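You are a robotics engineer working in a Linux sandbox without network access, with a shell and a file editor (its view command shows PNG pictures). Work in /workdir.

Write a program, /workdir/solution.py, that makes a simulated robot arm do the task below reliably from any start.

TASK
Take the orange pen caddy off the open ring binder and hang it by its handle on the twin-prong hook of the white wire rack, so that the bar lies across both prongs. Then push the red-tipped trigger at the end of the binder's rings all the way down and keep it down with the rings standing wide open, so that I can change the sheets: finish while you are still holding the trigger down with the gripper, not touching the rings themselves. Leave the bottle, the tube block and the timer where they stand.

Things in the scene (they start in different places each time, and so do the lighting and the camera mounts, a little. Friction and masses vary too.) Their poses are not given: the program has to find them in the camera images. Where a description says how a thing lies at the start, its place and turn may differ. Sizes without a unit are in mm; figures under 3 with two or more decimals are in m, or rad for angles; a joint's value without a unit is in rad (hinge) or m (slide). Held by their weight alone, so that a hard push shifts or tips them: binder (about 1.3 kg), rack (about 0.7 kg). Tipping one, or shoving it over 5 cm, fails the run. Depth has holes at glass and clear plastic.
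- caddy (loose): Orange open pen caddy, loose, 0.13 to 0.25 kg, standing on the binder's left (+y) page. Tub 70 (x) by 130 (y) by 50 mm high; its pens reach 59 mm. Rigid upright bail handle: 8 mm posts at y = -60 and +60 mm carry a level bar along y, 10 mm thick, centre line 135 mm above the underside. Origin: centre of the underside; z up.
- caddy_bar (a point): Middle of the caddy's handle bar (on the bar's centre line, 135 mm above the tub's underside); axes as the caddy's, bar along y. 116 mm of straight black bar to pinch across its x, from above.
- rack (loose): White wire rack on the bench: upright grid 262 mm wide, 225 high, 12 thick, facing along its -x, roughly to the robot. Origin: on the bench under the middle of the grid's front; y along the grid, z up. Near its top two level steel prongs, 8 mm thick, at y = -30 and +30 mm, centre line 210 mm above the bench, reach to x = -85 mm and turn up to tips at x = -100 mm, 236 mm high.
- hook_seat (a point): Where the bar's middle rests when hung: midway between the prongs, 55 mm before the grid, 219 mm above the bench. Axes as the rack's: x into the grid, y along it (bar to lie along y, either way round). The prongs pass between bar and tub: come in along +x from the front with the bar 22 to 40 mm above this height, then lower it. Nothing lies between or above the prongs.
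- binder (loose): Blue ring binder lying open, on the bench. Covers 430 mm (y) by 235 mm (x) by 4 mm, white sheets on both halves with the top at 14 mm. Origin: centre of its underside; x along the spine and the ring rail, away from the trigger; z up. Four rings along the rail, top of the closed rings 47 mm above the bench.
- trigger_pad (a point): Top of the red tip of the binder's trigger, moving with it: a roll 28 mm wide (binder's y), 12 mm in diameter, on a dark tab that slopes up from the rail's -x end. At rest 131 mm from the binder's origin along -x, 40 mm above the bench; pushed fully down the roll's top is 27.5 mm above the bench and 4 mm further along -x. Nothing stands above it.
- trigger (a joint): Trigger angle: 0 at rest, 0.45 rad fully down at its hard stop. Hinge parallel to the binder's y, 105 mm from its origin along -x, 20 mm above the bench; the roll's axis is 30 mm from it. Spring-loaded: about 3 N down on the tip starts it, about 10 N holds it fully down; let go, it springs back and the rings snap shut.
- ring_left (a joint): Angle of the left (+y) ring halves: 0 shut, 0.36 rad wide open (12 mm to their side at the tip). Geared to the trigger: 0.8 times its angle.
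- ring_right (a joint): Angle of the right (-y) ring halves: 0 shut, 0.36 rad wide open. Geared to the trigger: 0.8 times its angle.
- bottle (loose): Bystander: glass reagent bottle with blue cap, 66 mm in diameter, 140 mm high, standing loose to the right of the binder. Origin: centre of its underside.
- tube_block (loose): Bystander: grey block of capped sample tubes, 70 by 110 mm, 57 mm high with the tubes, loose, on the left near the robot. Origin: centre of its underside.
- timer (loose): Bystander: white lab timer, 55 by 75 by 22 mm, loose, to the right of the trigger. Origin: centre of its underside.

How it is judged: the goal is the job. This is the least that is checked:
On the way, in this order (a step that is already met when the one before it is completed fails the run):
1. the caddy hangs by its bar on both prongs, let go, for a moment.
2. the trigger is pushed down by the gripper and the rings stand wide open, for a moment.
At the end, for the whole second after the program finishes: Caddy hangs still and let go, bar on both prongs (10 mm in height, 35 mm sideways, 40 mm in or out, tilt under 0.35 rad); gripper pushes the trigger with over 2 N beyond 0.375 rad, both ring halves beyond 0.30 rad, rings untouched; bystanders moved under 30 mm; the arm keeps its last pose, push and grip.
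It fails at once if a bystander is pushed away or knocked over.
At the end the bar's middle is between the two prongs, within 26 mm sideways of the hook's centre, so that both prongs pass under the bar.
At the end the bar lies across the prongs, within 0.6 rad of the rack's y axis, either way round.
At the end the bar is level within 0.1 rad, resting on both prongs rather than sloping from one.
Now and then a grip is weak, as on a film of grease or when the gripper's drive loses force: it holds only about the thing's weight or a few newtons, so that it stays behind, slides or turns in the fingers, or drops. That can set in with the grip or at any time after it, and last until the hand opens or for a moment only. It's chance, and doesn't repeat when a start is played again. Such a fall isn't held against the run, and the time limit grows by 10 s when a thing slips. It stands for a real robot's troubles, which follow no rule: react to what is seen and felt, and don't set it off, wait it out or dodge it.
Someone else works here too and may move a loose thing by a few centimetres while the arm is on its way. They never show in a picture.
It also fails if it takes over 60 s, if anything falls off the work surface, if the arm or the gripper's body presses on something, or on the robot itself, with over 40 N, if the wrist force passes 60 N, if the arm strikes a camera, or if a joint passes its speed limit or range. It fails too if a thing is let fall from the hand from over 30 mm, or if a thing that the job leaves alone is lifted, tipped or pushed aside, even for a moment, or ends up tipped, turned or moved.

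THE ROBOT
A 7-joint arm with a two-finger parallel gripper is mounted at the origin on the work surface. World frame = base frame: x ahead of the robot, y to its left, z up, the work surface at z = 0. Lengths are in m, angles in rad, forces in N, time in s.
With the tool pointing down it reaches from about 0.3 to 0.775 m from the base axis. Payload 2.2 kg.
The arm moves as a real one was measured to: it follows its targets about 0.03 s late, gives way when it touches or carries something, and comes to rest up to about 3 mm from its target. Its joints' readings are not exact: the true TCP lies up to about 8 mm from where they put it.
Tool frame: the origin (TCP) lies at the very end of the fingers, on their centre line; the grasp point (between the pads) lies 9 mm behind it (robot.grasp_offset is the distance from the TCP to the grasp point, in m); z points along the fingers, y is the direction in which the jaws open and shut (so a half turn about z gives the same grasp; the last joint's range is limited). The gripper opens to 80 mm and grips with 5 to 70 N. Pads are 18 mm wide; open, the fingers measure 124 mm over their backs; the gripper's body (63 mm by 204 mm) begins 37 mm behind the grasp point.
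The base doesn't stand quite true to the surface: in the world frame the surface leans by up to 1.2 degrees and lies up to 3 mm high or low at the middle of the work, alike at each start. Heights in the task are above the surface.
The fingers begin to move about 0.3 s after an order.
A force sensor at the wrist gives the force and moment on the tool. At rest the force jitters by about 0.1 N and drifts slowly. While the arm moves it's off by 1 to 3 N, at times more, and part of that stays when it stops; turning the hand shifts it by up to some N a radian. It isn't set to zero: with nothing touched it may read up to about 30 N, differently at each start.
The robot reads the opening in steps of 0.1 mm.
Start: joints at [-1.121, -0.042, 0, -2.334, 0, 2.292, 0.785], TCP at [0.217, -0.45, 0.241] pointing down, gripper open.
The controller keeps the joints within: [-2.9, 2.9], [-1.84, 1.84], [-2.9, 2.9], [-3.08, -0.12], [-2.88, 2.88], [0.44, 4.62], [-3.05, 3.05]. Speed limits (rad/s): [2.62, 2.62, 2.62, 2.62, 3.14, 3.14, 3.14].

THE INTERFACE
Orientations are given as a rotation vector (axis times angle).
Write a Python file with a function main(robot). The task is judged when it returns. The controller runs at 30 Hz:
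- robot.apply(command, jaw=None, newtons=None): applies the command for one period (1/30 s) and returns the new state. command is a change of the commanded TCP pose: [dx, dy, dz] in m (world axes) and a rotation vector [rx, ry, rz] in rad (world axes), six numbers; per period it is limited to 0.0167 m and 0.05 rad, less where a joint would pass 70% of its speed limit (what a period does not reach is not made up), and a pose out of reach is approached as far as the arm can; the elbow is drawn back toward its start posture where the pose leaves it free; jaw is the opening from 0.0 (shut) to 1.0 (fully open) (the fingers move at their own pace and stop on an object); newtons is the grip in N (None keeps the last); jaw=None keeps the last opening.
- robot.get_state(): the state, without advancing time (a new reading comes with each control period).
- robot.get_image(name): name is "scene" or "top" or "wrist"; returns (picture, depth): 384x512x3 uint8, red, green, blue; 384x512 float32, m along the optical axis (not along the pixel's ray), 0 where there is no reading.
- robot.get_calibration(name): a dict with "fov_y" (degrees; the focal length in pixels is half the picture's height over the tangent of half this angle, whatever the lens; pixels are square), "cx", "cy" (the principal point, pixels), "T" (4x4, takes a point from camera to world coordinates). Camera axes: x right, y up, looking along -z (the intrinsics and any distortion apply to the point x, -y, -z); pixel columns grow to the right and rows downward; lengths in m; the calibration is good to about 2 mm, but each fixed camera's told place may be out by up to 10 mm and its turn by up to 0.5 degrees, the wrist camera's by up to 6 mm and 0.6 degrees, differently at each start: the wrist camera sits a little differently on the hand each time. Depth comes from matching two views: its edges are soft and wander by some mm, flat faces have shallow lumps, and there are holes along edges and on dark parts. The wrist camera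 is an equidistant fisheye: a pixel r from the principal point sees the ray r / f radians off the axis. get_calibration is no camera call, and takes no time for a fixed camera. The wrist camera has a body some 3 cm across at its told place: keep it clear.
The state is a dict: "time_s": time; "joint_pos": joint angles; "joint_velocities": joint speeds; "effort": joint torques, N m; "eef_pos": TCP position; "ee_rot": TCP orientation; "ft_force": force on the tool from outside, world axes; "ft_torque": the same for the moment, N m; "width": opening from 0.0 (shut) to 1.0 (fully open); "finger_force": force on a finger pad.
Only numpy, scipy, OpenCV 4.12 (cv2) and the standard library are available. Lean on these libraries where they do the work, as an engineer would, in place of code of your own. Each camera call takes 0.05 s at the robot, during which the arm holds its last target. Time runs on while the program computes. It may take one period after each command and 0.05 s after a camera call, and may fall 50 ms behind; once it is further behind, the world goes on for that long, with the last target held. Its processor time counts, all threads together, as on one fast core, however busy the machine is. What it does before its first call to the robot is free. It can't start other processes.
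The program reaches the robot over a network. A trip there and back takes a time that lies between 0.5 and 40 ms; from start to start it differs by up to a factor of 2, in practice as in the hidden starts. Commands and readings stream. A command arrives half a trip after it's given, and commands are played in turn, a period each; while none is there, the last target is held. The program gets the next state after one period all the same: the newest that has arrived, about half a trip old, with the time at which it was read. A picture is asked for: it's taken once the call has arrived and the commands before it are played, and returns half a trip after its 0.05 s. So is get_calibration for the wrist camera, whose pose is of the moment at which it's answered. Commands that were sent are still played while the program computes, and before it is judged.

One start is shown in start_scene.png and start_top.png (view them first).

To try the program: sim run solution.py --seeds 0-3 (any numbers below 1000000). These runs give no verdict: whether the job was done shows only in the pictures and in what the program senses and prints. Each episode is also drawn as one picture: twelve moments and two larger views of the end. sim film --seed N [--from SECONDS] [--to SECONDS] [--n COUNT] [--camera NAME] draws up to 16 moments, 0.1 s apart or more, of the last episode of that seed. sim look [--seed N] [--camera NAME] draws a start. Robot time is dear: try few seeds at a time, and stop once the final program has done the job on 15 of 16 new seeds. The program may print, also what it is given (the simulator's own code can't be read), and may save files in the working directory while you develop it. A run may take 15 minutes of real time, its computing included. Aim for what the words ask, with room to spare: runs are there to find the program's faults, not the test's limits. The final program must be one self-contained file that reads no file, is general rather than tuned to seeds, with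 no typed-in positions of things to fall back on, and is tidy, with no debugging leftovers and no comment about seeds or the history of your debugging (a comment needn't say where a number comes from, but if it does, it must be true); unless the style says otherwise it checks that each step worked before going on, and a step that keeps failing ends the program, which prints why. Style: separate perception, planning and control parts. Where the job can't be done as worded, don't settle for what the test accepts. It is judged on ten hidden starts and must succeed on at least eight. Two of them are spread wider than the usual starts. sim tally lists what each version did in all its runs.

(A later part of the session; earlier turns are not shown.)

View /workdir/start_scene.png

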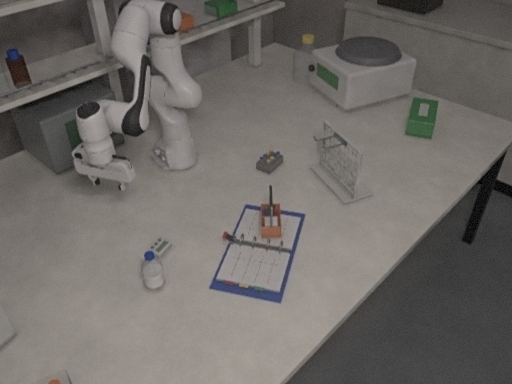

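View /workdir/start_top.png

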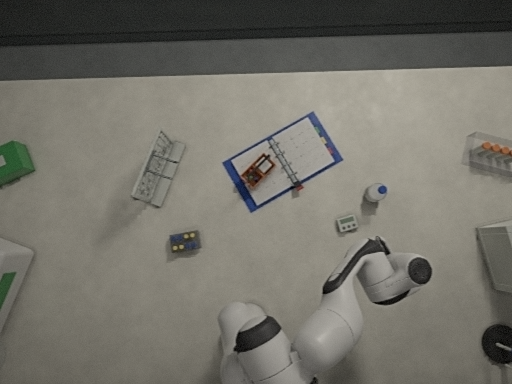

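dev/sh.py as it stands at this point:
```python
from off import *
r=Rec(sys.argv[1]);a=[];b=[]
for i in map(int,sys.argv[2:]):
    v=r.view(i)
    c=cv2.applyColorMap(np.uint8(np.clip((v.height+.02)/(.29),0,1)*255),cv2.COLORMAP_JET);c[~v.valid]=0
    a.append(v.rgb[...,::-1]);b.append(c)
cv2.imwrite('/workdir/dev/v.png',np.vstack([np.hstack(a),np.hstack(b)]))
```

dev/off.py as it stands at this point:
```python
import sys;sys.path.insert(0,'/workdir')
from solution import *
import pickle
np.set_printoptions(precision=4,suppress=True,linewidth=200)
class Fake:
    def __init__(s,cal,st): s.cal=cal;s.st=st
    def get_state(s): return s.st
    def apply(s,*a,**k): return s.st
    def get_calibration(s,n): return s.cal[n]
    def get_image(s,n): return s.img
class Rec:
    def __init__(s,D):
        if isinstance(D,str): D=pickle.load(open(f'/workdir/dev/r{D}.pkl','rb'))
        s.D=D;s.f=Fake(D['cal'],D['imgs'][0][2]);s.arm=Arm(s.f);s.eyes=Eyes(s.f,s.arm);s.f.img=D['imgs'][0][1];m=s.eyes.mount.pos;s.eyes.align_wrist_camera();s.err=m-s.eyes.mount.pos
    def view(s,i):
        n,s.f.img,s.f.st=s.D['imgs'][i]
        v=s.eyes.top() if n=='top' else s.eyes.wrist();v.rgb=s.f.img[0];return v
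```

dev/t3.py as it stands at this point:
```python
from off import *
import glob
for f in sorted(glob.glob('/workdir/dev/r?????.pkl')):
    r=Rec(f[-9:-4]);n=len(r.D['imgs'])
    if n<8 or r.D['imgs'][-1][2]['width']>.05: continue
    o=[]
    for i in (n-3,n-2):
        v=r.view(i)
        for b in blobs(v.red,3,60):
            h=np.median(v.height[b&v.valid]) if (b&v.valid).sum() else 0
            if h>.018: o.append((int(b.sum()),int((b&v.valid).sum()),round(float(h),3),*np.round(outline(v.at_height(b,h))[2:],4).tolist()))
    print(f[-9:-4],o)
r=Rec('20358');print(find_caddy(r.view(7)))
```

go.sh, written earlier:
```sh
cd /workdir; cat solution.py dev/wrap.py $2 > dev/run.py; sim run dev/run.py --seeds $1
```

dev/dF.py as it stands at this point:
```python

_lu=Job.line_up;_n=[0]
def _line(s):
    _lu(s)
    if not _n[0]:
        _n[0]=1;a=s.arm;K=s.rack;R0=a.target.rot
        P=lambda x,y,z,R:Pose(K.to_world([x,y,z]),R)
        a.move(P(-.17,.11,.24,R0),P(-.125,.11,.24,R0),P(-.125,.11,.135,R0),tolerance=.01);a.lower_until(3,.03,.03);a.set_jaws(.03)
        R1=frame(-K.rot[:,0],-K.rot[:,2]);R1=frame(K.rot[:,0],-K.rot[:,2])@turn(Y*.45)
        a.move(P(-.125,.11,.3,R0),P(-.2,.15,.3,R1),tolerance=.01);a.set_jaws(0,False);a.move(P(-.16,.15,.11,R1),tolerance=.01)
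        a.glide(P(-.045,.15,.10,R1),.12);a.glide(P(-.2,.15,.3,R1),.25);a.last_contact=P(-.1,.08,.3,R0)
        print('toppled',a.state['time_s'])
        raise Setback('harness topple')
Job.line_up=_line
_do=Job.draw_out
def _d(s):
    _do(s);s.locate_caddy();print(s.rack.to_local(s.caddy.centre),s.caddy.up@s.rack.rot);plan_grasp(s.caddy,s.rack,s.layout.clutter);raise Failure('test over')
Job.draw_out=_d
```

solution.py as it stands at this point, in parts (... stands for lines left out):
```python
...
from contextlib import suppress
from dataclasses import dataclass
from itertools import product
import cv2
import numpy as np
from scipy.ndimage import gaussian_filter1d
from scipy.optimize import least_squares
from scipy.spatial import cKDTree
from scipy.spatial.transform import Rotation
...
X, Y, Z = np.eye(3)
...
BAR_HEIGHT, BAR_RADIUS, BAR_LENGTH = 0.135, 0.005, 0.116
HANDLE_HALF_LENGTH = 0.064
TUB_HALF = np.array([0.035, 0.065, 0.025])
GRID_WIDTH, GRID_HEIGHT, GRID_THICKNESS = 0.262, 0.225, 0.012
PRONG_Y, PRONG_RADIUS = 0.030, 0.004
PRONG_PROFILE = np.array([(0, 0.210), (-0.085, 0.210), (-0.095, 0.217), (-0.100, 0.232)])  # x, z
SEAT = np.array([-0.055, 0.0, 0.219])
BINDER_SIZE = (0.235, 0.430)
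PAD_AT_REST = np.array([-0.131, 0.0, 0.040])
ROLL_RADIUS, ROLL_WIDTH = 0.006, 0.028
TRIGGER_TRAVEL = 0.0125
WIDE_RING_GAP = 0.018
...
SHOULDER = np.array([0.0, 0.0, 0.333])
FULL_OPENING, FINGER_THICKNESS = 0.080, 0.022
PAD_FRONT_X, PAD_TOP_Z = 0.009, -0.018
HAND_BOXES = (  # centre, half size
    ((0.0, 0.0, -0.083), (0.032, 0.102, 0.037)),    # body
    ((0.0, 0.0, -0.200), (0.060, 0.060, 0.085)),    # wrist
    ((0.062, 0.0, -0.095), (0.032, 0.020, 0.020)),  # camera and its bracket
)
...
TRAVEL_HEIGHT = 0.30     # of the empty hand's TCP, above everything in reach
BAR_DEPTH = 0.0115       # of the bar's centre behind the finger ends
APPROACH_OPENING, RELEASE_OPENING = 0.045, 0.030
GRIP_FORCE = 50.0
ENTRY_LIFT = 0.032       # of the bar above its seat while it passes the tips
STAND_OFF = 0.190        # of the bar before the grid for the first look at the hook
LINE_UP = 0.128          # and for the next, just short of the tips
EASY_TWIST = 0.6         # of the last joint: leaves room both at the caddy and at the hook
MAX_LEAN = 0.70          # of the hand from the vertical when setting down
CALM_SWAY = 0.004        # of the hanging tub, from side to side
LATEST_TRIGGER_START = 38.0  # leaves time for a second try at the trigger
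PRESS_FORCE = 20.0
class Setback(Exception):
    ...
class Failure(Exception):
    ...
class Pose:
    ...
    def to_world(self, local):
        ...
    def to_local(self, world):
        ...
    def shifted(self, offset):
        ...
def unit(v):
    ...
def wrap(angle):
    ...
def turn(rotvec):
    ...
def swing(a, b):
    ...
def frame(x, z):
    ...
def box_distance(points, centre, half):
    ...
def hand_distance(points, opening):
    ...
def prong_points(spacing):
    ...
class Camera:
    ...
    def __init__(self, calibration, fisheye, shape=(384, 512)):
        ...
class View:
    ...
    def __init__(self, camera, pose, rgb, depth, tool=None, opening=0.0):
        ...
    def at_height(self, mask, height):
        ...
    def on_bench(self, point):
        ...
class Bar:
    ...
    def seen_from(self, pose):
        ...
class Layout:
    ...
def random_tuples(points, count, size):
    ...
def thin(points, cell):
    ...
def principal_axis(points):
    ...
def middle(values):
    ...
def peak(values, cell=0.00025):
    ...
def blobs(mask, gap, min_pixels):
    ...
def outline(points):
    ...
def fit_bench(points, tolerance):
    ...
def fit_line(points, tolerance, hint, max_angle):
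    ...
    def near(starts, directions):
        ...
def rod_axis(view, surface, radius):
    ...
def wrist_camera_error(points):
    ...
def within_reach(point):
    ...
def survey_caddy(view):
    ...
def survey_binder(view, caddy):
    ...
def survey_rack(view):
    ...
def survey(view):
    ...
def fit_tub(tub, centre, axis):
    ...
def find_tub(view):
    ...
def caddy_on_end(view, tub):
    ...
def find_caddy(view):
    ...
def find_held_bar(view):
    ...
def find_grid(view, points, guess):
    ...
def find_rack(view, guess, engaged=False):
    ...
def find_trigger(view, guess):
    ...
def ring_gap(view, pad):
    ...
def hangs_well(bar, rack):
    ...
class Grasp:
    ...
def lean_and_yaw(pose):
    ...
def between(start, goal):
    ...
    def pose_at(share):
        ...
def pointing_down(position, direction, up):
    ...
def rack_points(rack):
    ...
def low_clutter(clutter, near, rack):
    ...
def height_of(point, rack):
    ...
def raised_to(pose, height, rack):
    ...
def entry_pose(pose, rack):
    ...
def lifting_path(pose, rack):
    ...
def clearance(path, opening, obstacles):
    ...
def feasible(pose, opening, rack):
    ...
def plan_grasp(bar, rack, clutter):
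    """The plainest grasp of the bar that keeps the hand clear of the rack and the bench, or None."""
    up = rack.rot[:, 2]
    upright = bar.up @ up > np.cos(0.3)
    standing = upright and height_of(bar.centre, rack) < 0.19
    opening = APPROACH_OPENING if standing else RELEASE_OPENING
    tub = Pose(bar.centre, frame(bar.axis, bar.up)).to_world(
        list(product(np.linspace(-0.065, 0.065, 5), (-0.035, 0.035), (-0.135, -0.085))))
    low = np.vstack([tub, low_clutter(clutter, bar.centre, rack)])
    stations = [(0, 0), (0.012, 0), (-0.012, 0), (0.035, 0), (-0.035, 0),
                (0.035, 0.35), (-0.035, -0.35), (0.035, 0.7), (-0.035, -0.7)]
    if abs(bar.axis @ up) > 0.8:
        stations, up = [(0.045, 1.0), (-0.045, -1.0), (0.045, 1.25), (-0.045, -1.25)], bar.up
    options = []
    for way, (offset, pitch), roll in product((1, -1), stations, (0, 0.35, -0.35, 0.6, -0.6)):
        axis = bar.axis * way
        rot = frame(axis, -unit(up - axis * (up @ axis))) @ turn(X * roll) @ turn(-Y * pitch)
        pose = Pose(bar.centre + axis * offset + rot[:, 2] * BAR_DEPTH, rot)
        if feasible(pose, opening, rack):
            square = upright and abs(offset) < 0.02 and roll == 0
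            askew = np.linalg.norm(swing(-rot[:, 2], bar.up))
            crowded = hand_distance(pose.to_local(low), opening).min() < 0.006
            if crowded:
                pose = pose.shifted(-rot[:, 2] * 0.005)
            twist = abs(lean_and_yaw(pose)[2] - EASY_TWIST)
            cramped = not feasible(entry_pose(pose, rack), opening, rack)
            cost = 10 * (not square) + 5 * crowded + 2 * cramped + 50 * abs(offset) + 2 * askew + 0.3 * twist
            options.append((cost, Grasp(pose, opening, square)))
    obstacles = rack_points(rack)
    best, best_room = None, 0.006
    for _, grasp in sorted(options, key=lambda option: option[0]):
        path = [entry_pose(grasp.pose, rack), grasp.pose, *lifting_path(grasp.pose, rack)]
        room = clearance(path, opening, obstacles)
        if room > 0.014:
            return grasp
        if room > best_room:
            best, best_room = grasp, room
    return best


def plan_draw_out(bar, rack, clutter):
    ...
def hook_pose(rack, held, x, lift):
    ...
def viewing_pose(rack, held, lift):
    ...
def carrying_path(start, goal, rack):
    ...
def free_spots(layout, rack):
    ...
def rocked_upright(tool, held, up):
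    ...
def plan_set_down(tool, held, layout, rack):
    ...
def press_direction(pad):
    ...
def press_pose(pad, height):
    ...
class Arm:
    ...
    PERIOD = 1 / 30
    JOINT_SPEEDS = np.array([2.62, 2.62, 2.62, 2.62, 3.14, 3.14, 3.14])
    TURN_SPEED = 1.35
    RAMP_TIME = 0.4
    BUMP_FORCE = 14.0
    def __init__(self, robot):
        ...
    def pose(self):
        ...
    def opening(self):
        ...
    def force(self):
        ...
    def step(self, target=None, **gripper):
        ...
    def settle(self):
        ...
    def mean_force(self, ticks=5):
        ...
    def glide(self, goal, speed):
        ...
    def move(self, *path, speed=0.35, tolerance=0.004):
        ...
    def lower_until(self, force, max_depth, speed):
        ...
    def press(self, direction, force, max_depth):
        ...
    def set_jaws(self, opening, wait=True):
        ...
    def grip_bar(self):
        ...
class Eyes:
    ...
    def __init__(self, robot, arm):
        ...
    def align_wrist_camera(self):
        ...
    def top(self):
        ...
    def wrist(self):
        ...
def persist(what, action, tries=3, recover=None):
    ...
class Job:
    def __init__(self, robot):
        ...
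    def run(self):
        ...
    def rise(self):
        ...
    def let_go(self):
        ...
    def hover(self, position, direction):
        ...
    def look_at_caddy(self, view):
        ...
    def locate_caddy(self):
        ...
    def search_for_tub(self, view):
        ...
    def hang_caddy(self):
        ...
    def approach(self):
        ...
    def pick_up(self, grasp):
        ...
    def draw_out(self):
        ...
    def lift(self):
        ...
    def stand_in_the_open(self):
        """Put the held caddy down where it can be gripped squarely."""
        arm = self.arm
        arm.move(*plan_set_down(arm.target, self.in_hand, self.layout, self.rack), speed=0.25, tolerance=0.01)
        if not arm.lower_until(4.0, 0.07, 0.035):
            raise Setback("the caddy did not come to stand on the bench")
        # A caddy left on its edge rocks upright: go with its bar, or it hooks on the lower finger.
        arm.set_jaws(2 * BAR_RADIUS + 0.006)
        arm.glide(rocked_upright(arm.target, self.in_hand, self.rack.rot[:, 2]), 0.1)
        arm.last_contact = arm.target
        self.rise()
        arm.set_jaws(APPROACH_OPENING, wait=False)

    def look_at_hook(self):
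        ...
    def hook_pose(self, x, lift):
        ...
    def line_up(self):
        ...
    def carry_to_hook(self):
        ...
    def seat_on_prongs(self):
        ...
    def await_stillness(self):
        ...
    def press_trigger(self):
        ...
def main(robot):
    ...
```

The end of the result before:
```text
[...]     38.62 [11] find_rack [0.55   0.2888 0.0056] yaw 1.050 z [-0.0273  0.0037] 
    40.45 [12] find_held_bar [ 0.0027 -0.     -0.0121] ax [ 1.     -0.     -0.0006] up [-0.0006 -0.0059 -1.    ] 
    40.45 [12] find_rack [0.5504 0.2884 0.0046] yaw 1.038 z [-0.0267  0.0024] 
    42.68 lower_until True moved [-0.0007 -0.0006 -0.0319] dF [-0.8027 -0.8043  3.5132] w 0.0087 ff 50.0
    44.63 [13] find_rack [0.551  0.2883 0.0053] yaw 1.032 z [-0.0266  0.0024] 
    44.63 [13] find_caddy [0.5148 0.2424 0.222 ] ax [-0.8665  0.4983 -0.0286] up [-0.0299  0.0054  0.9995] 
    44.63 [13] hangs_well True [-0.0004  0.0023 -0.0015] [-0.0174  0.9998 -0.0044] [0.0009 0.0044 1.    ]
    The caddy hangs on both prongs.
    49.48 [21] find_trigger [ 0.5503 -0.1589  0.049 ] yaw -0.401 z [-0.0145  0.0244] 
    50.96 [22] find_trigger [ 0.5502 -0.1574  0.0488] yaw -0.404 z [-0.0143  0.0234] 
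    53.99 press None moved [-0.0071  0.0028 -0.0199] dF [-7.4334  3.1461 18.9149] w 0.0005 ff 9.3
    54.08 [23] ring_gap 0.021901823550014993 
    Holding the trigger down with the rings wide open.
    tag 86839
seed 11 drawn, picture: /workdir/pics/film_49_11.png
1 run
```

```bash
cd /workdir; python3 dev/sh.py 68735 6 7 2>&1 | tail -1; sim film --seed 0 --from 14 --to 40 --n 16; cp pics/$(ls -t pics|head -1) dev/f1.png; cat > dev/t3.py <<'E'
from off import *
r=Rec('68735');K=find_rack(r.view(5),survey(r.view(1)).rack)
for i in (6,7):
    b=find_caddy(r.view(i));print(r.D['imgs'][i][2]['time_s'],K.to_local(b.centre),b.up@K.rot)
E
python3 dev/t3.py
```

View /workdir/dev/f1.png

```text
picture: /workdir/pics/part_7_0.png
30.2583 [-0.0926  0.117   0.1361] [ 0.0042 -0.0055  1.    ]
34.1583 [-0.0931  0.1178  0.1338] [ 0.0137 -0.0215  0.9997]
```

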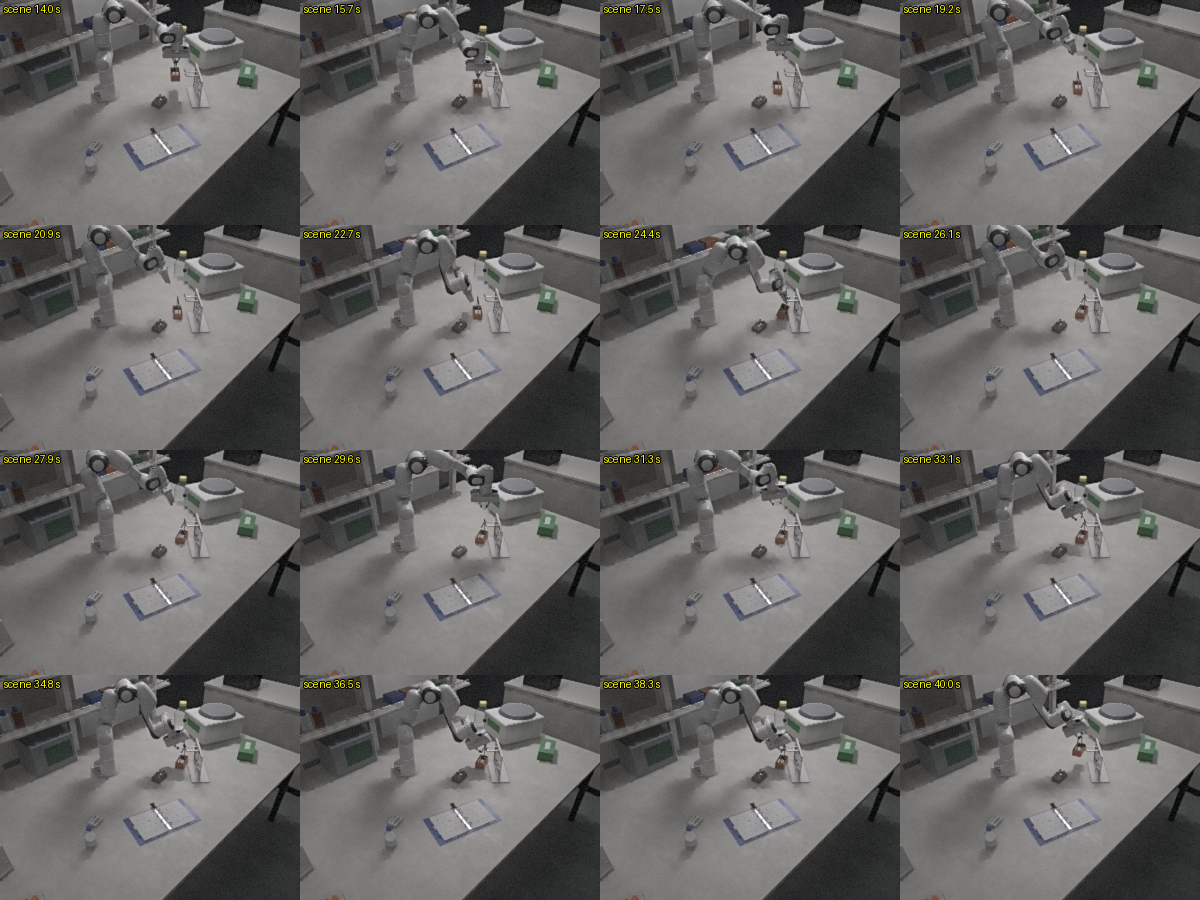

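```bash
cd /workdir; python3 - <<'E'
exec(open('dev/ed.py').read())
rep("(0.012, 0), (-0.012, 0), (0.035, 0)","(0.015, 0), (-0.015, 0), (0.035, 0)")
save()
E
cat dev/dC.py - > dev/dH.py <<'E'
_pg=plan_grasp;_d=[0]
def plan_grasp(*a):
    g=_pg(*a)
    if _n[0] and g and not _d[0]: raise Failure('no draw-out needed')
    return g
_do=Job.draw_out
def _dd(s): _d[0]=1;_do(s)
Job.draw_out=_dd
E
bash dev/go.sh 1-6 dev/dH.py | awk '/^seed/||/peaks/{print;p=0} /harness drop/{p=1} p'
```

```text
seed 1: ran (16.03 s, 0.41 s of it while the program computed)
  peaks (forces smoothed over 0.04 s; joint_speed as a share of its limit): {'wrist_N': 4.85, 'joint_speed': 0.37}
    hanging the caddy: harness drop
    14.60 [6] find_rack [0.5169 0.4278 0.0025] yaw 1.041 z [-0.0211  0.01  ] 
    14.60 [6] find_caddy [0.4135 0.15   0.0383] ax [-0.8811  0.4705 -0.0485] up [-0.4689 -0.8823 -0.04  ] 
    14.60 [6] plan_grasp [0.4159 0.1532 0.0276] yaw 2.651 z [0.2022 0.282 ] sq False 
    Stopped: no draw-out needed
    tag 10248
seed 2: ran (17.02 s, 0.49 s of it while the program computed)
  peaks (forces smoothed over 0.04 s; joint_speed as a share of its limit): {'wrist_N': 3.98, 'joint_speed': 0.56}
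    hanging the caddy: harness drop
    15.53 [6] find_rack [0.5612 0.4135 0.004 ] yaw 0.858 z [-0.0234  0.0032] 
    15.53 [6] find_caddy [0.4322 0.3284 0.1358] ax [-0.7607  0.6488 -0.019 ] up [-0.0262 -0.0014  0.9997] 
    15.53 [6] plan_grasp [0.4088 0.3485 0.1244] yaw 2.431 z [ 0.2822 -0.2249] sq False 
    Stopped: no draw-out needed
    tag 96605
seed 3: ran (17.47 s, 0.51 s of it while the program computed)
  peaks (forces smoothed over 0.04 s; joint_speed as a share of its limit): {'wrist_N': 4.66, 'joint_speed': 0.37}; upsets: ['rack was moved 25 mm at 10.8 s']
    hanging the caddy: harness drop
    15.96 [7] find_rack [0.6076 0.3211 0.0042] yaw 1.016 z [-0.0211  0.0154] 
    15.96 [7] find_caddy [0.4948 0.239  0.1378] ax [-0.8603  0.5093 -0.0245] up [-0.021   0.0126  0.9997] 
    15.96 [7] plan_grasp [0.4669 0.2601 0.1261] yaw 2.607 z [0.1933 0.2813] sq False 
    Stopped: no draw-out needed
    tag 52870
seed 4: ran (16.77 s, 0.28 s of it while the program computed)
  peaks (forces smoothed over 0.04 s; joint_speed as a share of its limit): {'wrist_N': 4.08, 'joint_speed': 0.35}
    hanging the caddy: harness drop
    15.33 [6] find_rack [0.5426 0.4848 0.0025] yaw 0.993 z [-0.0211  0.0094] 
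    15.33 [6] find_caddy [0.374  0.2497 0.0629] ax [-0.9334  0.3578 -0.0256] up [-0.3563 -0.9162  0.1832] 
    15.33 [6] plan_grasp [0.343  0.2658 0.0512] yaw 2.776 z [0.1448 0.3105] sq False 
    Stopped: no draw-out needed
    tag 96593
seed 5: ran (22.54 s, 0.8 s of it while the program computed)
  peaks (forces smoothed over 0.04 s; joint_speed as a share of its limit): {'wrist_N': 4.46, 'joint_speed': 0.45}
    hanging the caddy: harness drop
    20.86 [8] find_rack [0.5256 0.3422 0.0033] yaw 0.895 z [-0.021   0.0074] 
    20.86 [8] find_caddy [0.485  0.2586 0.1373] ax [-0.713   0.701  -0.0174] up [-0.0187  0.0058  0.9998] 
    20.86 [8] plan_grasp [0.5083 0.2428 0.1306] yaw 2.809 z [-0.1446  0.7561] sq False 
    Stopped: no draw-out needed
    tag 20358
seed 6: ran (16.82 s, 0.51 s of it while the program computed)
  peaks (forces smoothed over 0.04 s; joint_speed as a share of its limit): {'wrist_N': 4.52, 'joint_speed': 0.36}
    hanging the caddy: harness drop
    15.23 [6] find_rack [0.5638 0.4447 0.0023] yaw 1.195 z [-0.0222  0.0121] 
    15.23 [6] find_caddy [0.5115 0.3043 0.1371] ax [-0.9046  0.4259 -0.019 ] up [-0.018   0.0062  0.9998] 
    15.23 [6] plan_grasp [0.5387 0.297  0.1303] yaw 3.140 z [-0.3883  0.6591] sq False 
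    Stopped: no draw-out needed
    tag 56038
seed 1 drawn, picture: /workdir/pics/film_55_1.png
seed 2 drawn, picture: /workdir/pics/film_55_2.png
seed 3 drawn, picture: /workdir/pics/film_55_3.png
seed 4 drawn, picture: /workdir/pics/film_55_4.png
seed 5 drawn, picture: /workdir/pics/film_55_5.png
seed 6 drawn, picture: /workdir/pics/film_55_6.png
```

```bash
cd /workdir; sed -i 's/P(-\.125,\.11/P(-.165,.10/g; s/P(-\.17,\.11,\.24,R0),//; s/P(-\.16,\.15,\.11,R1)/P(-.2,.14,.125,R1)/; s/P(-\.045,\.15,\.10,R1),\.12/P(-.035,.14,.085,R1),.2/' dev/dF.py; cat >> dev/dF.py <<'E'
_pg=plan_grasp
def plan_grasp(*a):
    g=_pg(*a)
    return None if _n[0] else g
E
bash dev/go.sh 0-0 dev/dF.py | awk '/^seed/||/peaks/{print;p=0} /toppled/{p=1} p'; sim film --seed 0 --from 22 --to 42 --n 16; cp pics/$(ls -t pics|head -1) dev/f1.png
```

View /workdir/dev/f1.png

```text
seed 0: ran (36.23 s, 1.06 s of it while the program computed)
  peaks (forces smoothed over 0.04 s; joint_speed as a share of its limit): {'wrist_N': 7.94, 'joint_speed': 0.74}
seed 0 drawn, picture: /workdir/pics/film_56_0.png
picture: /workdir/pics/part_8_0.png
```

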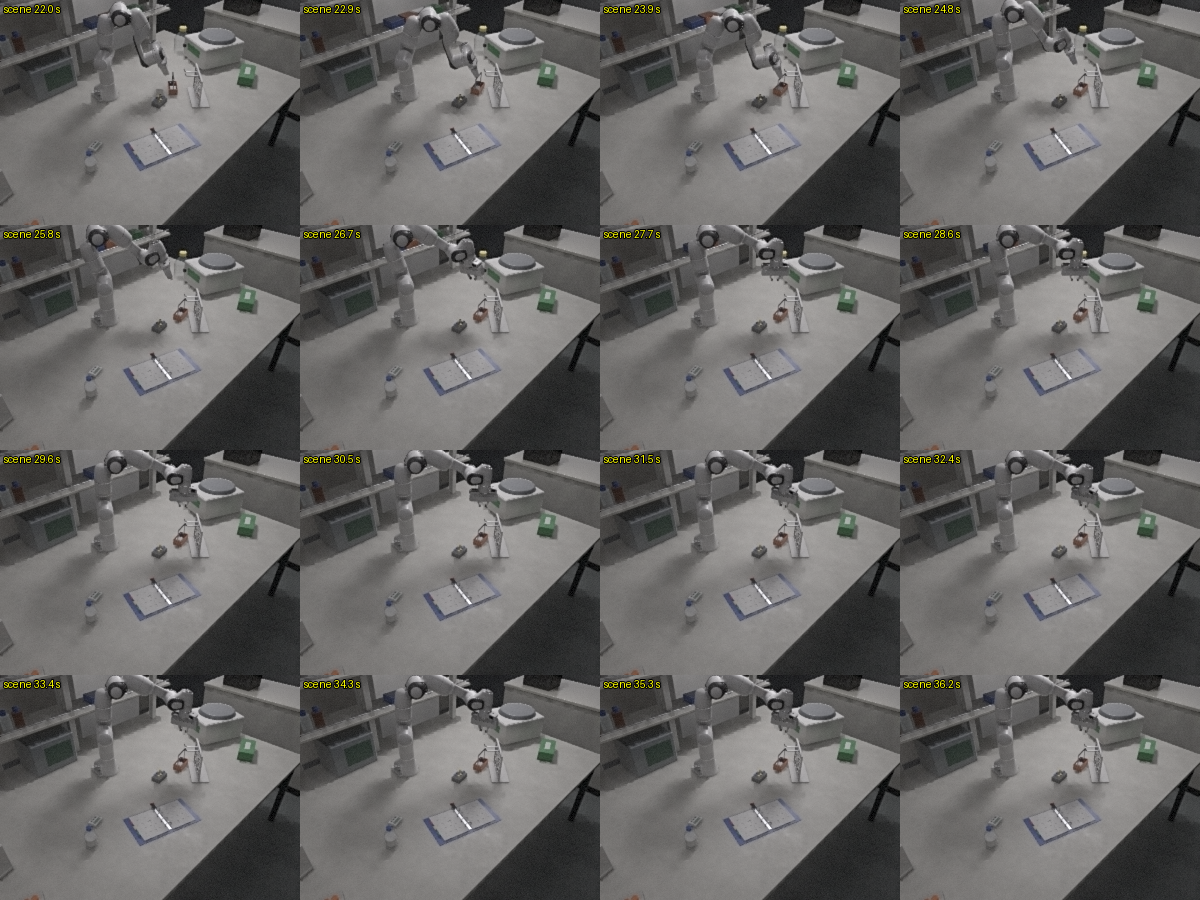

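```bash
cd /workdir; python3 - <<'E'
exec(open('dev/ed.py').read())
rep("""        arm.move(*plan_set_down(arm.target, self.in_hand, self.layout, self.rack), speed=0.25, tolerance=0.01)
""","""        path = plan_set_down(arm.target, self.in_hand, self.layout, self.rack)
        arm.move(*path, speed=0.25, tolerance=0.01)
""")
save()
E
awk 'length>110{print FNR": "$0}' solution.py; sed -n 365,830p solution.py
```

```text
691:             options.append((min(clearance(path, 0, obstacles), 0.02) - 0.005 * lean - 0.1 * abs(offset), path))
755:                 and clearance([goal, goal], APPROACH_OPENING, low_clutter(layout.clutter, goal.pos, rack)) > 0.03
    standing = standing[np.linalg.norm((standing - caddy.centre)[:, :2], axis=1) > 0.09]
    return Layout(binder, caddy, survey_rack(view), thin(standing, 0.01))


def fit_tub(tub, centre, axis):
    """The caddy's up that best lays its tub on the points, and the share of them it explains."""
    tub = tub[::1 + len(tub) // 500] - centre
    mean_up = unit(np.cross(axis, np.cross(axis, tub.mean(0))))
    ups = Rotation.from_rotvec(np.outer(np.arange(-0.4, 0.4, 0.005), axis)).apply(mean_up)
    local = np.abs(np.dstack([np.cross(ups, axis) @ tub.T, np.tile(tub @ axis, (len(ups), 1)),
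                              ups @ tub.T + BAR_HEIGHT - TUB_HALF[2]]))
    from_walls = np.abs(TUB_HALF - 0.002 - local).min(-1)
    misfit = np.hypot(from_walls, box_distance(local, 0, TUB_HALF))
    best = np.argmin(np.minimum(misfit, 0.005).mean(1))
    return ups[best], np.mean(misfit[best] < 0.005)


def find_tub(view):
    """The points of the orange tub in a wrist view."""
    for part in blobs(view.orange & view.valid & (view.height > 0.008), 15, 400):
        tub = view.points[part]
        if within_reach(np.median(tub, 0)):
            return tub[np.linalg.norm(tub - np.median(tub, 0), axis=1) < 0.12]
    raise Setback("the caddy is not in view")


def caddy_on_end(view, tub):
    """A caddy standing on a short end, from its upper end wall and post; else None."""
    wall = tub[np.abs(tub @ view.up - view.level - 2 * TUB_HALF[1] - 0.005) < 0.014]
    if len(wall) < 0.3 * len(tub):
        return None
    centre, _, width, length = outline(wall)
    flat = np.median(np.abs((wall - centre) @ view.up)) < 0.002
    if not (flat and np.allclose((width, length), 2 * TUB_HALF[[2, 0]], atol=0.012)):
        return None
    offsets = view.points[view.valid & ~view.orange] - centre
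    distance = np.linalg.norm(offsets, axis=1)
    post = offsets[(np.abs(offsets @ view.up + 0.003) < 0.008) & (distance > 0.05) & (distance < 0.11)]
    if len(post) < 30:
        return None
    up = frame(np.median(post, 0), view.up)[:, 0]
    return Bar(centre + up * (BAR_HEIGHT - TUB_HALF[2]) - view.up * TUB_HALF[1], view.up, up)


def find_caddy(view):
    """The caddy in a wrist view, in any attitude: the black rod that fits the orange tub."""
    tub = find_tub(view)
    on_end = caddy_on_end(view, tub)
    if on_end:
        return on_end
    even = thin(tub, 0.004)
    lengthwise = principal_axis(even)
    dark = thin(view.points[view.dark & view.valid & (view.height > 0.012)], 0.002)
    along = (dark - even.mean(0)) @ lengthwise
    away = np.linalg.norm(np.cross(dark - even.mean(0), lengthwise), axis=1)
    dark = dark[(np.abs(along) < 0.10) & (away > 0.065) & (away < 0.135)]
    found = []
    for _ in range(6):
        rod = fit_line(dark[::1 + len(dark) // 1500], 0.006, lengthwise, 0.5)
        if rod is None:
            break
        centre, axis = rod_axis(view, rod, BAR_RADIUS)
        dark = dark[np.linalg.norm(np.cross(dark - centre, axis), axis=1) > 0.014]
        shift, length = middle((rod - centre) @ axis)
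        if abs(length - BAR_LENGTH) > 0.007:
            shift = middle((even - centre) @ axis)[0]
        centre = centre + axis * shift
        up, share = fit_tub(tub, centre, axis)
        if length > 0.6 * BAR_LENGTH and share > (0.55 if up @ view.up > 0.9 else 0.7):
            found.append((share, Bar(centre, axis, up)))
    if not found:
        raise Setback("the caddy's bar is not in view")
    return max(found, key=lambda f: f[0])[1]


def find_held_bar(view):
    """The gripped bar in the tool frame, from its half on the camera's side."""
    local = view.tool.to_local(view.points[view.valid & (view.height > 0.15)])
    rod = local[box_distance(local, (0.055, 0.0, 0.0), (0.040, 0.010, 0.035)) == 0]
    rod = fit_line(thin(rod, 0.0015), 0.0055, X, 0.6)
    if rod is None:
        raise Setback("the bar is not in the fingers")
    end = np.percentile(rod[:, 0], 99)
    straight = rod[rod[:, 0] < end - 0.010]
    if len(straight) < 12:
        raise Setback("the bar has slid along the fingers")
    centre, axis = rod_axis(view, view.tool.to_world(straight), BAR_RADIUS)
    centre, axis = view.tool.to_local(centre), unit(axis @ view.tool.rot * [1, 0, 1])
    axis *= np.sign(axis[0])
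    to_end = np.percentile((rod - centre) @ axis, 99)
    centre = (centre + axis * (to_end - HANDLE_HALF_LENGTH)) * [1, 0, 1]
    tub = view.tool.to_local(view.points[view.valid & view.orange])
    tub = tub[np.linalg.norm(tub - centre, axis=1) < 0.16]
    up, share = fit_tub(tub, centre, axis) if len(tub) > 200 else (None, 0)
    if share < 0.5:
        raise Setback("the tub is not under the fingers")
    return Bar(centre, axis, up)


def find_grid(view, points, guess):
    """The rack's pose but for its place sideways, from the upright plane of its grid."""
    level = Pose(view.on_bench(guess.pos), frame(guess.rot[:, 0], view.up))
    grid = fit_line(thin(level.to_local(points), 0.006) * [1, 1, 0], 0.008, Y, 0.6)
    if grid is None or outline(grid)[3] < 0.15:
        raise Setback("the rack's grid is not in view")
    inward = np.cross(principal_axis(grid), Z)
    inward *= np.sign(inward[0])
    return Pose(level.to_world(grid.mean(0) - inward * GRID_THICKNESS / 2),
                frame(level.rot @ inward, view.up))


def find_rack(view, guess, engaged=False):
    """The rack in a wrist view: its grid gives the turn, its two prongs the place.

    With the handle engaged round the prongs the fingers hide one of them, and the other will do.
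    """
    seen = view.valid & ~view.orange & (view.height > 0.07) & (view.height < 0.243)
    points = view.points[seen]
    points = points[box_distance(guess.to_local(points), (-0.02, 0, 0.15), (0.14, 0.21, 0.15)) == 0]
    rack = find_grid(view, points, guess)

    points = points[box_distance(rack.to_local(points), (-0.065, 0, 0.222), (0.047, 0.2, 0.021)) == 0]
    cells = thin(rack.to_local(points)[:, :2], 0.003)
    sides = np.arange(-0.12, 0.12, 0.001)
    if engaged:
        sides = sides[np.abs(sides - rack.to_local(guess.pos)[1]) < PRONG_Y - PRONG_RADIUS]
    counts = [np.sum(np.abs(cells[:, 1] - sides[:, None] - y) < 0.005, 1) for y in (-PRONG_Y, PRONG_Y)]
    support = np.max(counts, 0) if engaged else np.min(counts, 0)
    if support.max(initial=0) < 15:
        raise Setback("the hook's prongs are not in view")
    rack = rack.shifted(rack.rot[:, 1] * sides[np.argmax(support)])

    axial = rack.to_local(points + unit(points - view.origin) * PRONG_RADIUS * np.pi / 4)
    axial = axial[np.abs(np.abs(axial[:, 1]) - PRONG_Y) < 0.008]
    axial = axial[::1 + len(axial) // 1000]
    model = cKDTree(prong_points(0.0005))
    fit = least_squares(lambda shift: model.query(axial - shift / 1000)[0] * 1000, np.ones(3),
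                        loss="soft_l1", f_scale=2.0, diff_step=0.05, xtol=0.01, max_nfev=15)
    if np.median(fit.fun) > 5.0:
        raise Setback("what is in view does not fit the hook")
    return rack.shifted(rack.rot @ fit.x / 1000)


def find_trigger(view, guess):
    """Top of the red roll in a wrist view, with the binder's axes."""
    found = []
    for blob in blobs(view.red, 3, 60):
        heights = view.height[blob & view.valid]
        if len(heights) < 20 or not 0.012 < np.median(heights) < 0.05:
            continue
        surface = view.at_height(blob, np.median(heights))
        _, _, width, length = outline(surface)
        if abs(length - ROLL_WIDTH) < 0.007 and width < 0.018:
            found.append(rod_axis(view, surface, ROLL_RADIUS))
    found = [f for f in found if np.linalg.norm(f[0] - guess.pos) < 0.11]
    if not found:
        raise Setback("the trigger's red tip is not in view")
    centre, axis = min(found, key=lambda f: np.linalg.norm(f[0] - guess.pos))
    spine = np.cross(axis, view.up)
    return Pose(centre + view.up * ROLL_RADIUS, frame(spine * np.sign(spine @ guess.rot[:, 0]), view.up))


def ring_gap(view, pad):
    """Width of the opening between the halves of the ring nearest to the trigger."""
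    local = pad.to_local(view.points[view.valid])
    y = local[box_distance(local, (0.055, 0, 0.006), (0.022, 0.045, 0.010)) == 0, 1]
    if min(np.sum(y > 0), np.sum(y < 0)) < 20:
        raise Setback("the rings are not in view")
    return np.percentile(y[y > 0], 2) - np.percentile(y[y < 0], 98)


def hangs_well(bar, rack):
    offset = rack.to_local(bar.centre) - SEAT
    axis = np.abs(bar.axis @ rack.rot)
    return bool(np.all(np.abs(offset) < (0.030, 0.020, 0.007))
                and axis[0] < 0.4 and axis[2] < 0.07 and bar.up @ rack.rot[:, 2] > np.cos(0.3))


# ---------------------------------------------------------------- planning

@dataclass
class Grasp:
    pose: Pose
    opening: float
    square: bool  # upright and near the bar's middle, so fit for hanging


def lean_and_yaw(pose):
    """A tool orientation as a lean, a yaw, and that yaw's twist from the last joint's mid-range."""
    lean = swing(-Z, pose.rot[:, 2])
    x = turn(-lean) @ pose.rot[:, 0]
    neutral = np.arctan2(pose.pos[1], pose.pos[0]) + np.pi / 4
    twist = wrap(np.arctan2(x[1], x[0]) - neutral)
    return lean, neutral + twist, twist


def between(start, goal):
    """The straight way from one pose to another, and its angle of turn."""
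    (lean0, yaw0, _), (lean1, yaw1, _) = lean_and_yaw(start), lean_and_yaw(goal)

    def pose_at(share):
        yaw = yaw0 + share * (yaw1 - yaw0)
        upright = frame(np.array([np.cos(yaw), np.sin(yaw), 0]), -Z)
        return Pose(start.pos + share * (goal.pos - start.pos),
                    turn(lean0 + share * (lean1 - lean0)) @ upright)

    return pose_at, np.hypot(yaw1 - yaw0, np.linalg.norm(lean1 - lean0))


def pointing_down(position, direction, up):
    """Tool pose with its x along a direction, whichever way round suits the last joint."""
    poses = [Pose(position, frame(sign * direction, -up)) for sign in (1, -1)]
    return min(poses, key=lambda pose: abs(lean_and_yaw(pose)[2] - EASY_TWIST))


def rack_points(rack):
    """The rack's grid and prongs as points to keep clear of."""
    grid = [(0.006, y, z) for y in np.linspace(-GRID_WIDTH / 2, GRID_WIDTH / 2, 14)
            for z in np.linspace(0.025, GRID_HEIGHT, 9)]
    return rack.to_world(np.vstack([grid, prong_points(0.008)]))


def low_clutter(clutter, near, rack):
    """The points of the smaller things round a place, without those of the rack."""
    local = rack.to_local(clutter)
    of_rack = box_distance(local, (-0.03, 0, 0.1), (0.09, 0.18, 0.2)) == 0
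    return clutter[~of_rack & (local[:, 2] < 0.16) & (np.linalg.norm(clutter - near, axis=1) < 0.3)]


def height_of(point, rack):
    return rack.to_local(point)[2]


def raised_to(pose, height, rack):
    return pose.shifted(Z * (height - height_of(pose.pos, rack)))


def entry_pose(pose, rack):
    """The pose drawn back along the fingers up to travelling height."""
    fingers = pose.rot[:, 2]
    return pose.shifted(fingers * (TRAVEL_HEIGHT - height_of(pose.pos, rack)) / fingers[2])


def lifting_path(pose, rack):
    """From a grasp up to carrying height, first coming out from under or off the hook."""
    height = SEAT[2] + ENTRY_LIFT - BAR_DEPTH
    x, y, z = rack.to_local(pose.pos)
    if not (-0.135 < x < 0 and abs(y) < 0.11):
        return [raised_to(pose, height, rack)]
    lifted = raised_to(pose, min(z + ENTRY_LIFT, height), rack)
    out = lifted.shifted(rack.rot[:, 0] * (-0.16 - x))
    return [lifted, out, raised_to(out, height, rack)]


def clearance(path, opening, obstacles):
    """Least distance of the hand from the obstacles along a path."""
    ways = [between(a, b)[0] for a, b in zip(path, path[1:])]
    local = [pose_at(share).to_local(obstacles) for pose_at in ways for share in np.linspace(0, 1, 8)]
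    return hand_distance(np.array(local), opening).min(initial=np.inf)


def feasible(pose, opening, rack):
    """Whether the arm can take a pose with the hand off the bench."""
    lean, _, twist = lean_and_yaw(pose)
    wrist = pose.pos - pose.rot[:, 2] * 0.21
    corners = [(0, side * y, z) for side in (1, -1) for y, z in ((0.102, -0.03), (opening / 2 + 0.012, 0))]
    return (abs(twist) < 2.6 and np.linalg.norm(lean) < 1.0
            and np.hypot(*wrist[:2]) > 0.25 and np.linalg.norm(wrist - SHOULDER) < 0.83
            and rack.to_local(pose.to_world(corners))[:, 2].min() > 0.006)


def plan_grasp(bar, rack, clutter):
    """The plainest grasp of the bar that keeps the hand clear of the rack and the bench, or None."""
    up = rack.rot[:, 2]
    upright = bar.up @ up > np.cos(0.3)
    standing = upright and height_of(bar.centre, rack) < 0.19
    opening = APPROACH_OPENING if standing else RELEASE_OPENING
    tub = Pose(bar.centre, frame(bar.axis, bar.up)).to_world(
        list(product(np.linspace(-0.065, 0.065, 5), (-0.035, 0.035), (-0.135, -0.085))))
    low = np.vstack([tub, low_clutter(clutter, bar.centre, rack)])
    stations = [(0, 0), (0.015, 0), (-0.015, 0), (0.035, 0), (-0.035, 0),
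                (0.035, 0.35), (-0.035, -0.35), (0.035, 0.7), (-0.035, -0.7)]
    if abs(bar.axis @ up) > 0.8:
        stations, up = [(0.045, 1.0), (-0.045, -1.0), (0.045, 1.25), (-0.045, -1.25)], bar.up
    options = []
    for way, (offset, pitch), roll in product((1, -1), stations, (0, 0.35, -0.35, 0.6, -0.6)):
        axis = bar.axis * way
        rot = frame(axis, -unit(up - axis * (up @ axis))) @ turn(X * roll) @ turn(-Y * pitch)
        pose = Pose(bar.centre + axis * offset + rot[:, 2] * BAR_DEPTH, rot)
        if feasible(pose, opening, rack):
            square = upright and abs(offset) < 0.02 and roll == 0
            askew = np.linalg.norm(swing(-rot[:, 2], bar.up))
            crowded = hand_distance(pose.to_local(low), opening).min() < 0.006
            if crowded:
                pose = pose.shifted(-rot[:, 2] * 0.005)
            twist = abs(lean_and_yaw(pose)[2] - EASY_TWIST)
            cramped = not feasible(entry_pose(pose, rack), opening, rack)
            cost = 10 * (not square) + 5 * crowded + 2 * cramped + 50 * abs(offset) + 2 * askew + 0.3 * twist
            options.append((cost, Grasp(pose, opening, square)))
    obstacles = rack_points(rack)
    best, best_room = None, 0.006
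    for _, grasp in sorted(options, key=lambda option: option[0]):
        path = [entry_pose(grasp.pose, rack), grasp.pose, *lifting_path(grasp.pose, rack)]
        room = clearance(path, opening, obstacles)
        if room > 0.014:
            return grasp
        if room > best_room:
            best, best_room = grasp, room
    return best


def plan_draw_out(bar, rack, clutter):
    """Path of the shut fingers that pulls a caddy fallen toward the rack away by its rim."""
    inward, _, up = rack.rot.T
    if bar.up @ inward < 0.4:
        raise Setback("the hand cannot reach the caddy's bar where it lies")
    upper_side = unit(up - bar.up * (up @ bar.up))
    outward = -unit(np.cross(np.cross(up, bar.up), up))
    obstacles = np.vstack([rack_points(rack), low_clutter(clutter, bar.centre + outward * 0.2, rack)])
    options = []
    for lean, way, offset in product((0.5, 0.75, 0.95), (1, -1), (0, 0.025, -0.025)):
        rot = frame(outward * way, -up * np.cos(lean) - outward * np.sin(lean))
        start = Pose(bar.centre - bar.up * 0.056 + upper_side * 0.018 + bar.axis * offset, rot)
        end = start.shifted(outward * (0.12 - 0.08 * (bar.up @ up)))
        path = [entry_pose(start, rack), start, end, entry_pose(end, rack)]
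        if feasible(start, 0, rack) and feasible(end, 0, rack):
            options.append((min(clearance(path, 0, obstacles), 0.02) - 0.005 * lean - 0.1 * abs(offset), path))
    room, path = max(options, key=lambda option: option[0], default=(0, None))
    if room <= 0:
        raise Setback("the hand cannot reach the caddy where it lies against the rack")
    return path


def hook_pose(rack, held, x, lift):
    """Tool pose that holds the caddy plumb across the prongs, at depth x and lift above its seat."""
    rot = pointing_down(rack.pos, rack.rot[:, 1], rack.rot[:, 2]).rot
    rot = rot @ frame(held.axis * np.sign(held.axis[0]), -held.up).T
    # A grip off the middle is shared between the fingers' and the posts' room beside the prongs.
    anchor = held.centre - held.axis * (held.centre @ held.axis) / 2
    return Pose(rack.to_world([x, 0, SEAT[2] + lift]) - rot @ anchor, rot)


def viewing_pose(rack, held, lift):
    """Well in front of the hook, set back sideways so that the hand hides neither prong."""
    pose = hook_pose(rack, held, -STAND_OFF, lift)
    return pose.shifted(-pose.rot[:, 0] * 0.025)


def carrying_path(start, goal, rack):
    """Way to the stand-off that passes in front of the rack."""
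    x = rack.to_local(start.pos)[0]
    if x < -STAND_OFF + 0.02:
        return [goal]
    return [start.shifted(rack.rot[:, 0] * (-STAND_OFF - x)), goal]


def free_spots(layout, rack):
    """Bare places on the bench with room for the caddy, and the binder's two pages."""
    spots = rack.to_world(list(product(np.arange(-0.60, -0.20, 0.04), np.arange(-0.40, 0.41, 0.04), [0])))
    room = cKDTree(layout.clutter[:, :2]).query(spots[:, :2])[0]
    from_binder = box_distance(layout.binder.to_local(spots)[:, :2], 0, np.divide(BINDER_SIZE, 2))
    radius = np.hypot(*spots[:, :2].T)
    bare = (room > 0.12) & (from_binder > 0.11) & (radius > 0.37) & (radius < 0.68)
    return np.vstack([spots[bare], layout.binder.to_world([(0, 0.115, 0.014), (0, -0.115, 0.014)])])


def rocked_upright(tool, held, up):
    """The tool pose moved as far as the bar goes when the caddy rocks from its edge to upright."""
    return tool.shifted(BAR_HEIGHT * (up - tool.rot @ held.up))


def plan_set_down(tool, held, layout, rack):
    """Path to just above a free spot, the caddy as upright as the hand's lean allows."""
    up = rack.rot[:, 2]
    righting = swing(tool.rot @ held.up, up)
    for share in np.linspace(1, 0, 21):
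        righted = turn(righting * share) @ tool.rot
        if -righted[2, 2] > np.cos(MAX_LEAN):
            break
    options = []
    for spot, yaw in product(free_spots(layout, rack), np.linspace(-np.pi, np.pi, 8, endpoint=False)):
        rot = turn(up * yaw) @ righted
        goal = Pose(spot + up * BAR_HEIGHT - rot @ held.centre, rot)
        options.append((np.linalg.norm(goal.pos - tool.pos) + 0.15 * abs(yaw), goal))
    obstacles = rack_points(rack)
    for _, goal in sorted(options, key=lambda option: option[0]):
        path = [goal.shifted(Z * 0.11), goal.shifted(Z * 0.025)]
        rocked = rocked_upright(goal, held, up)
        if (all(feasible(pose, 0.02, rack) for pose in (goal, entry_pose(rocked, rack)))
                and between(tool, goal)[1] < 3.0
                and clearance([goal, goal], APPROACH_OPENING, low_clutter(layout.clutter, goal.pos, rack)) > 0.03
                and clearance([path[0], goal, rocked, entry_pose(rocked, rack)], 0.02, obstacles) > 0.04
                and clearance([tool, path[0]], 2 * BAR_RADIUS, obstacles) > 0.008):
            return path
    raise Setback("there is no free place to stand the caddy")


def press_direction(pad):
    """Down and a little back: the way the top of the trigger's roll goes."""
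    return pad.rot @ [-0.35, 0, -1]


def press_pose(pad, height):
    """Finger ends over the roll, the camera over the rings."""
    return Pose(pad.to_world([0.0025, 0, height]), frame(pad.rot[:, 0], -pad.rot[:, 2]))


# ----------------------------------------------------------------- control

class Arm:
    """Smooth, watched motions of the arm and the gripper."""

    PERIOD = 1 / 30
    JOINT_SPEEDS = np.array([2.62, 2.62, 2.62, 2.62, 3.14, 3.14, 3.14])
    TURN_SPEED = 1.35
    RAMP_TIME = 0.4
    BUMP_FORCE = 14.0

    def __init__(self, robot):
        self.robot = robot
        self.state = robot.get_state()
        self.target = self.pose
        self.holding = False
        self.last_contact = None  # where the hand last had hold of the caddy
        self.free_force = self.force.copy()

    @property
    def pose(self):
        return Pose(self.state["eef_pos"].copy(), turn(self.state["ee_rot"]))

    @property
    def opening(self):
        return self.state["width"] * FULL_OPENING

    @property
    def force(self):
        return self.state["ft_force"]

    def step(self, target=None, **gripper):
        target = target or self.target
        rotation = Rotation.from_matrix(target.rot @ self.target.rot.T).as_rotvec()
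        self.state = self.robot.apply(np.r_[target.pos - self.target.pos, rotation], **gripper)
        self.target = target
        if self.holding and self.opening < BAR_RADIUS:
            self.holding = False
            raise Setback("the caddy slipped out of the fingers")
        if self.holding:
            self.last_contact = self.pose

    def settle(self):
        for tick in range(20):
            self.step()
            if tick >= 2 and np.abs(self.state["joint_velocities"]).max() < 0.015:
                break

    def mean_force(self, ticks=5):
        readings = []
        for _ in range(ticks):
            self.step()
            readings.append(self.force)
        return np.mean(readings, 0)

    def glide(self, goal, speed):
        """Straight motion with soft ramps; slows if a joint runs fast, stops at a bump."""
        pose_at, angle = between(self.target, goal)
        distance = np.linalg.norm(goal.pos - self.target.pos)
```

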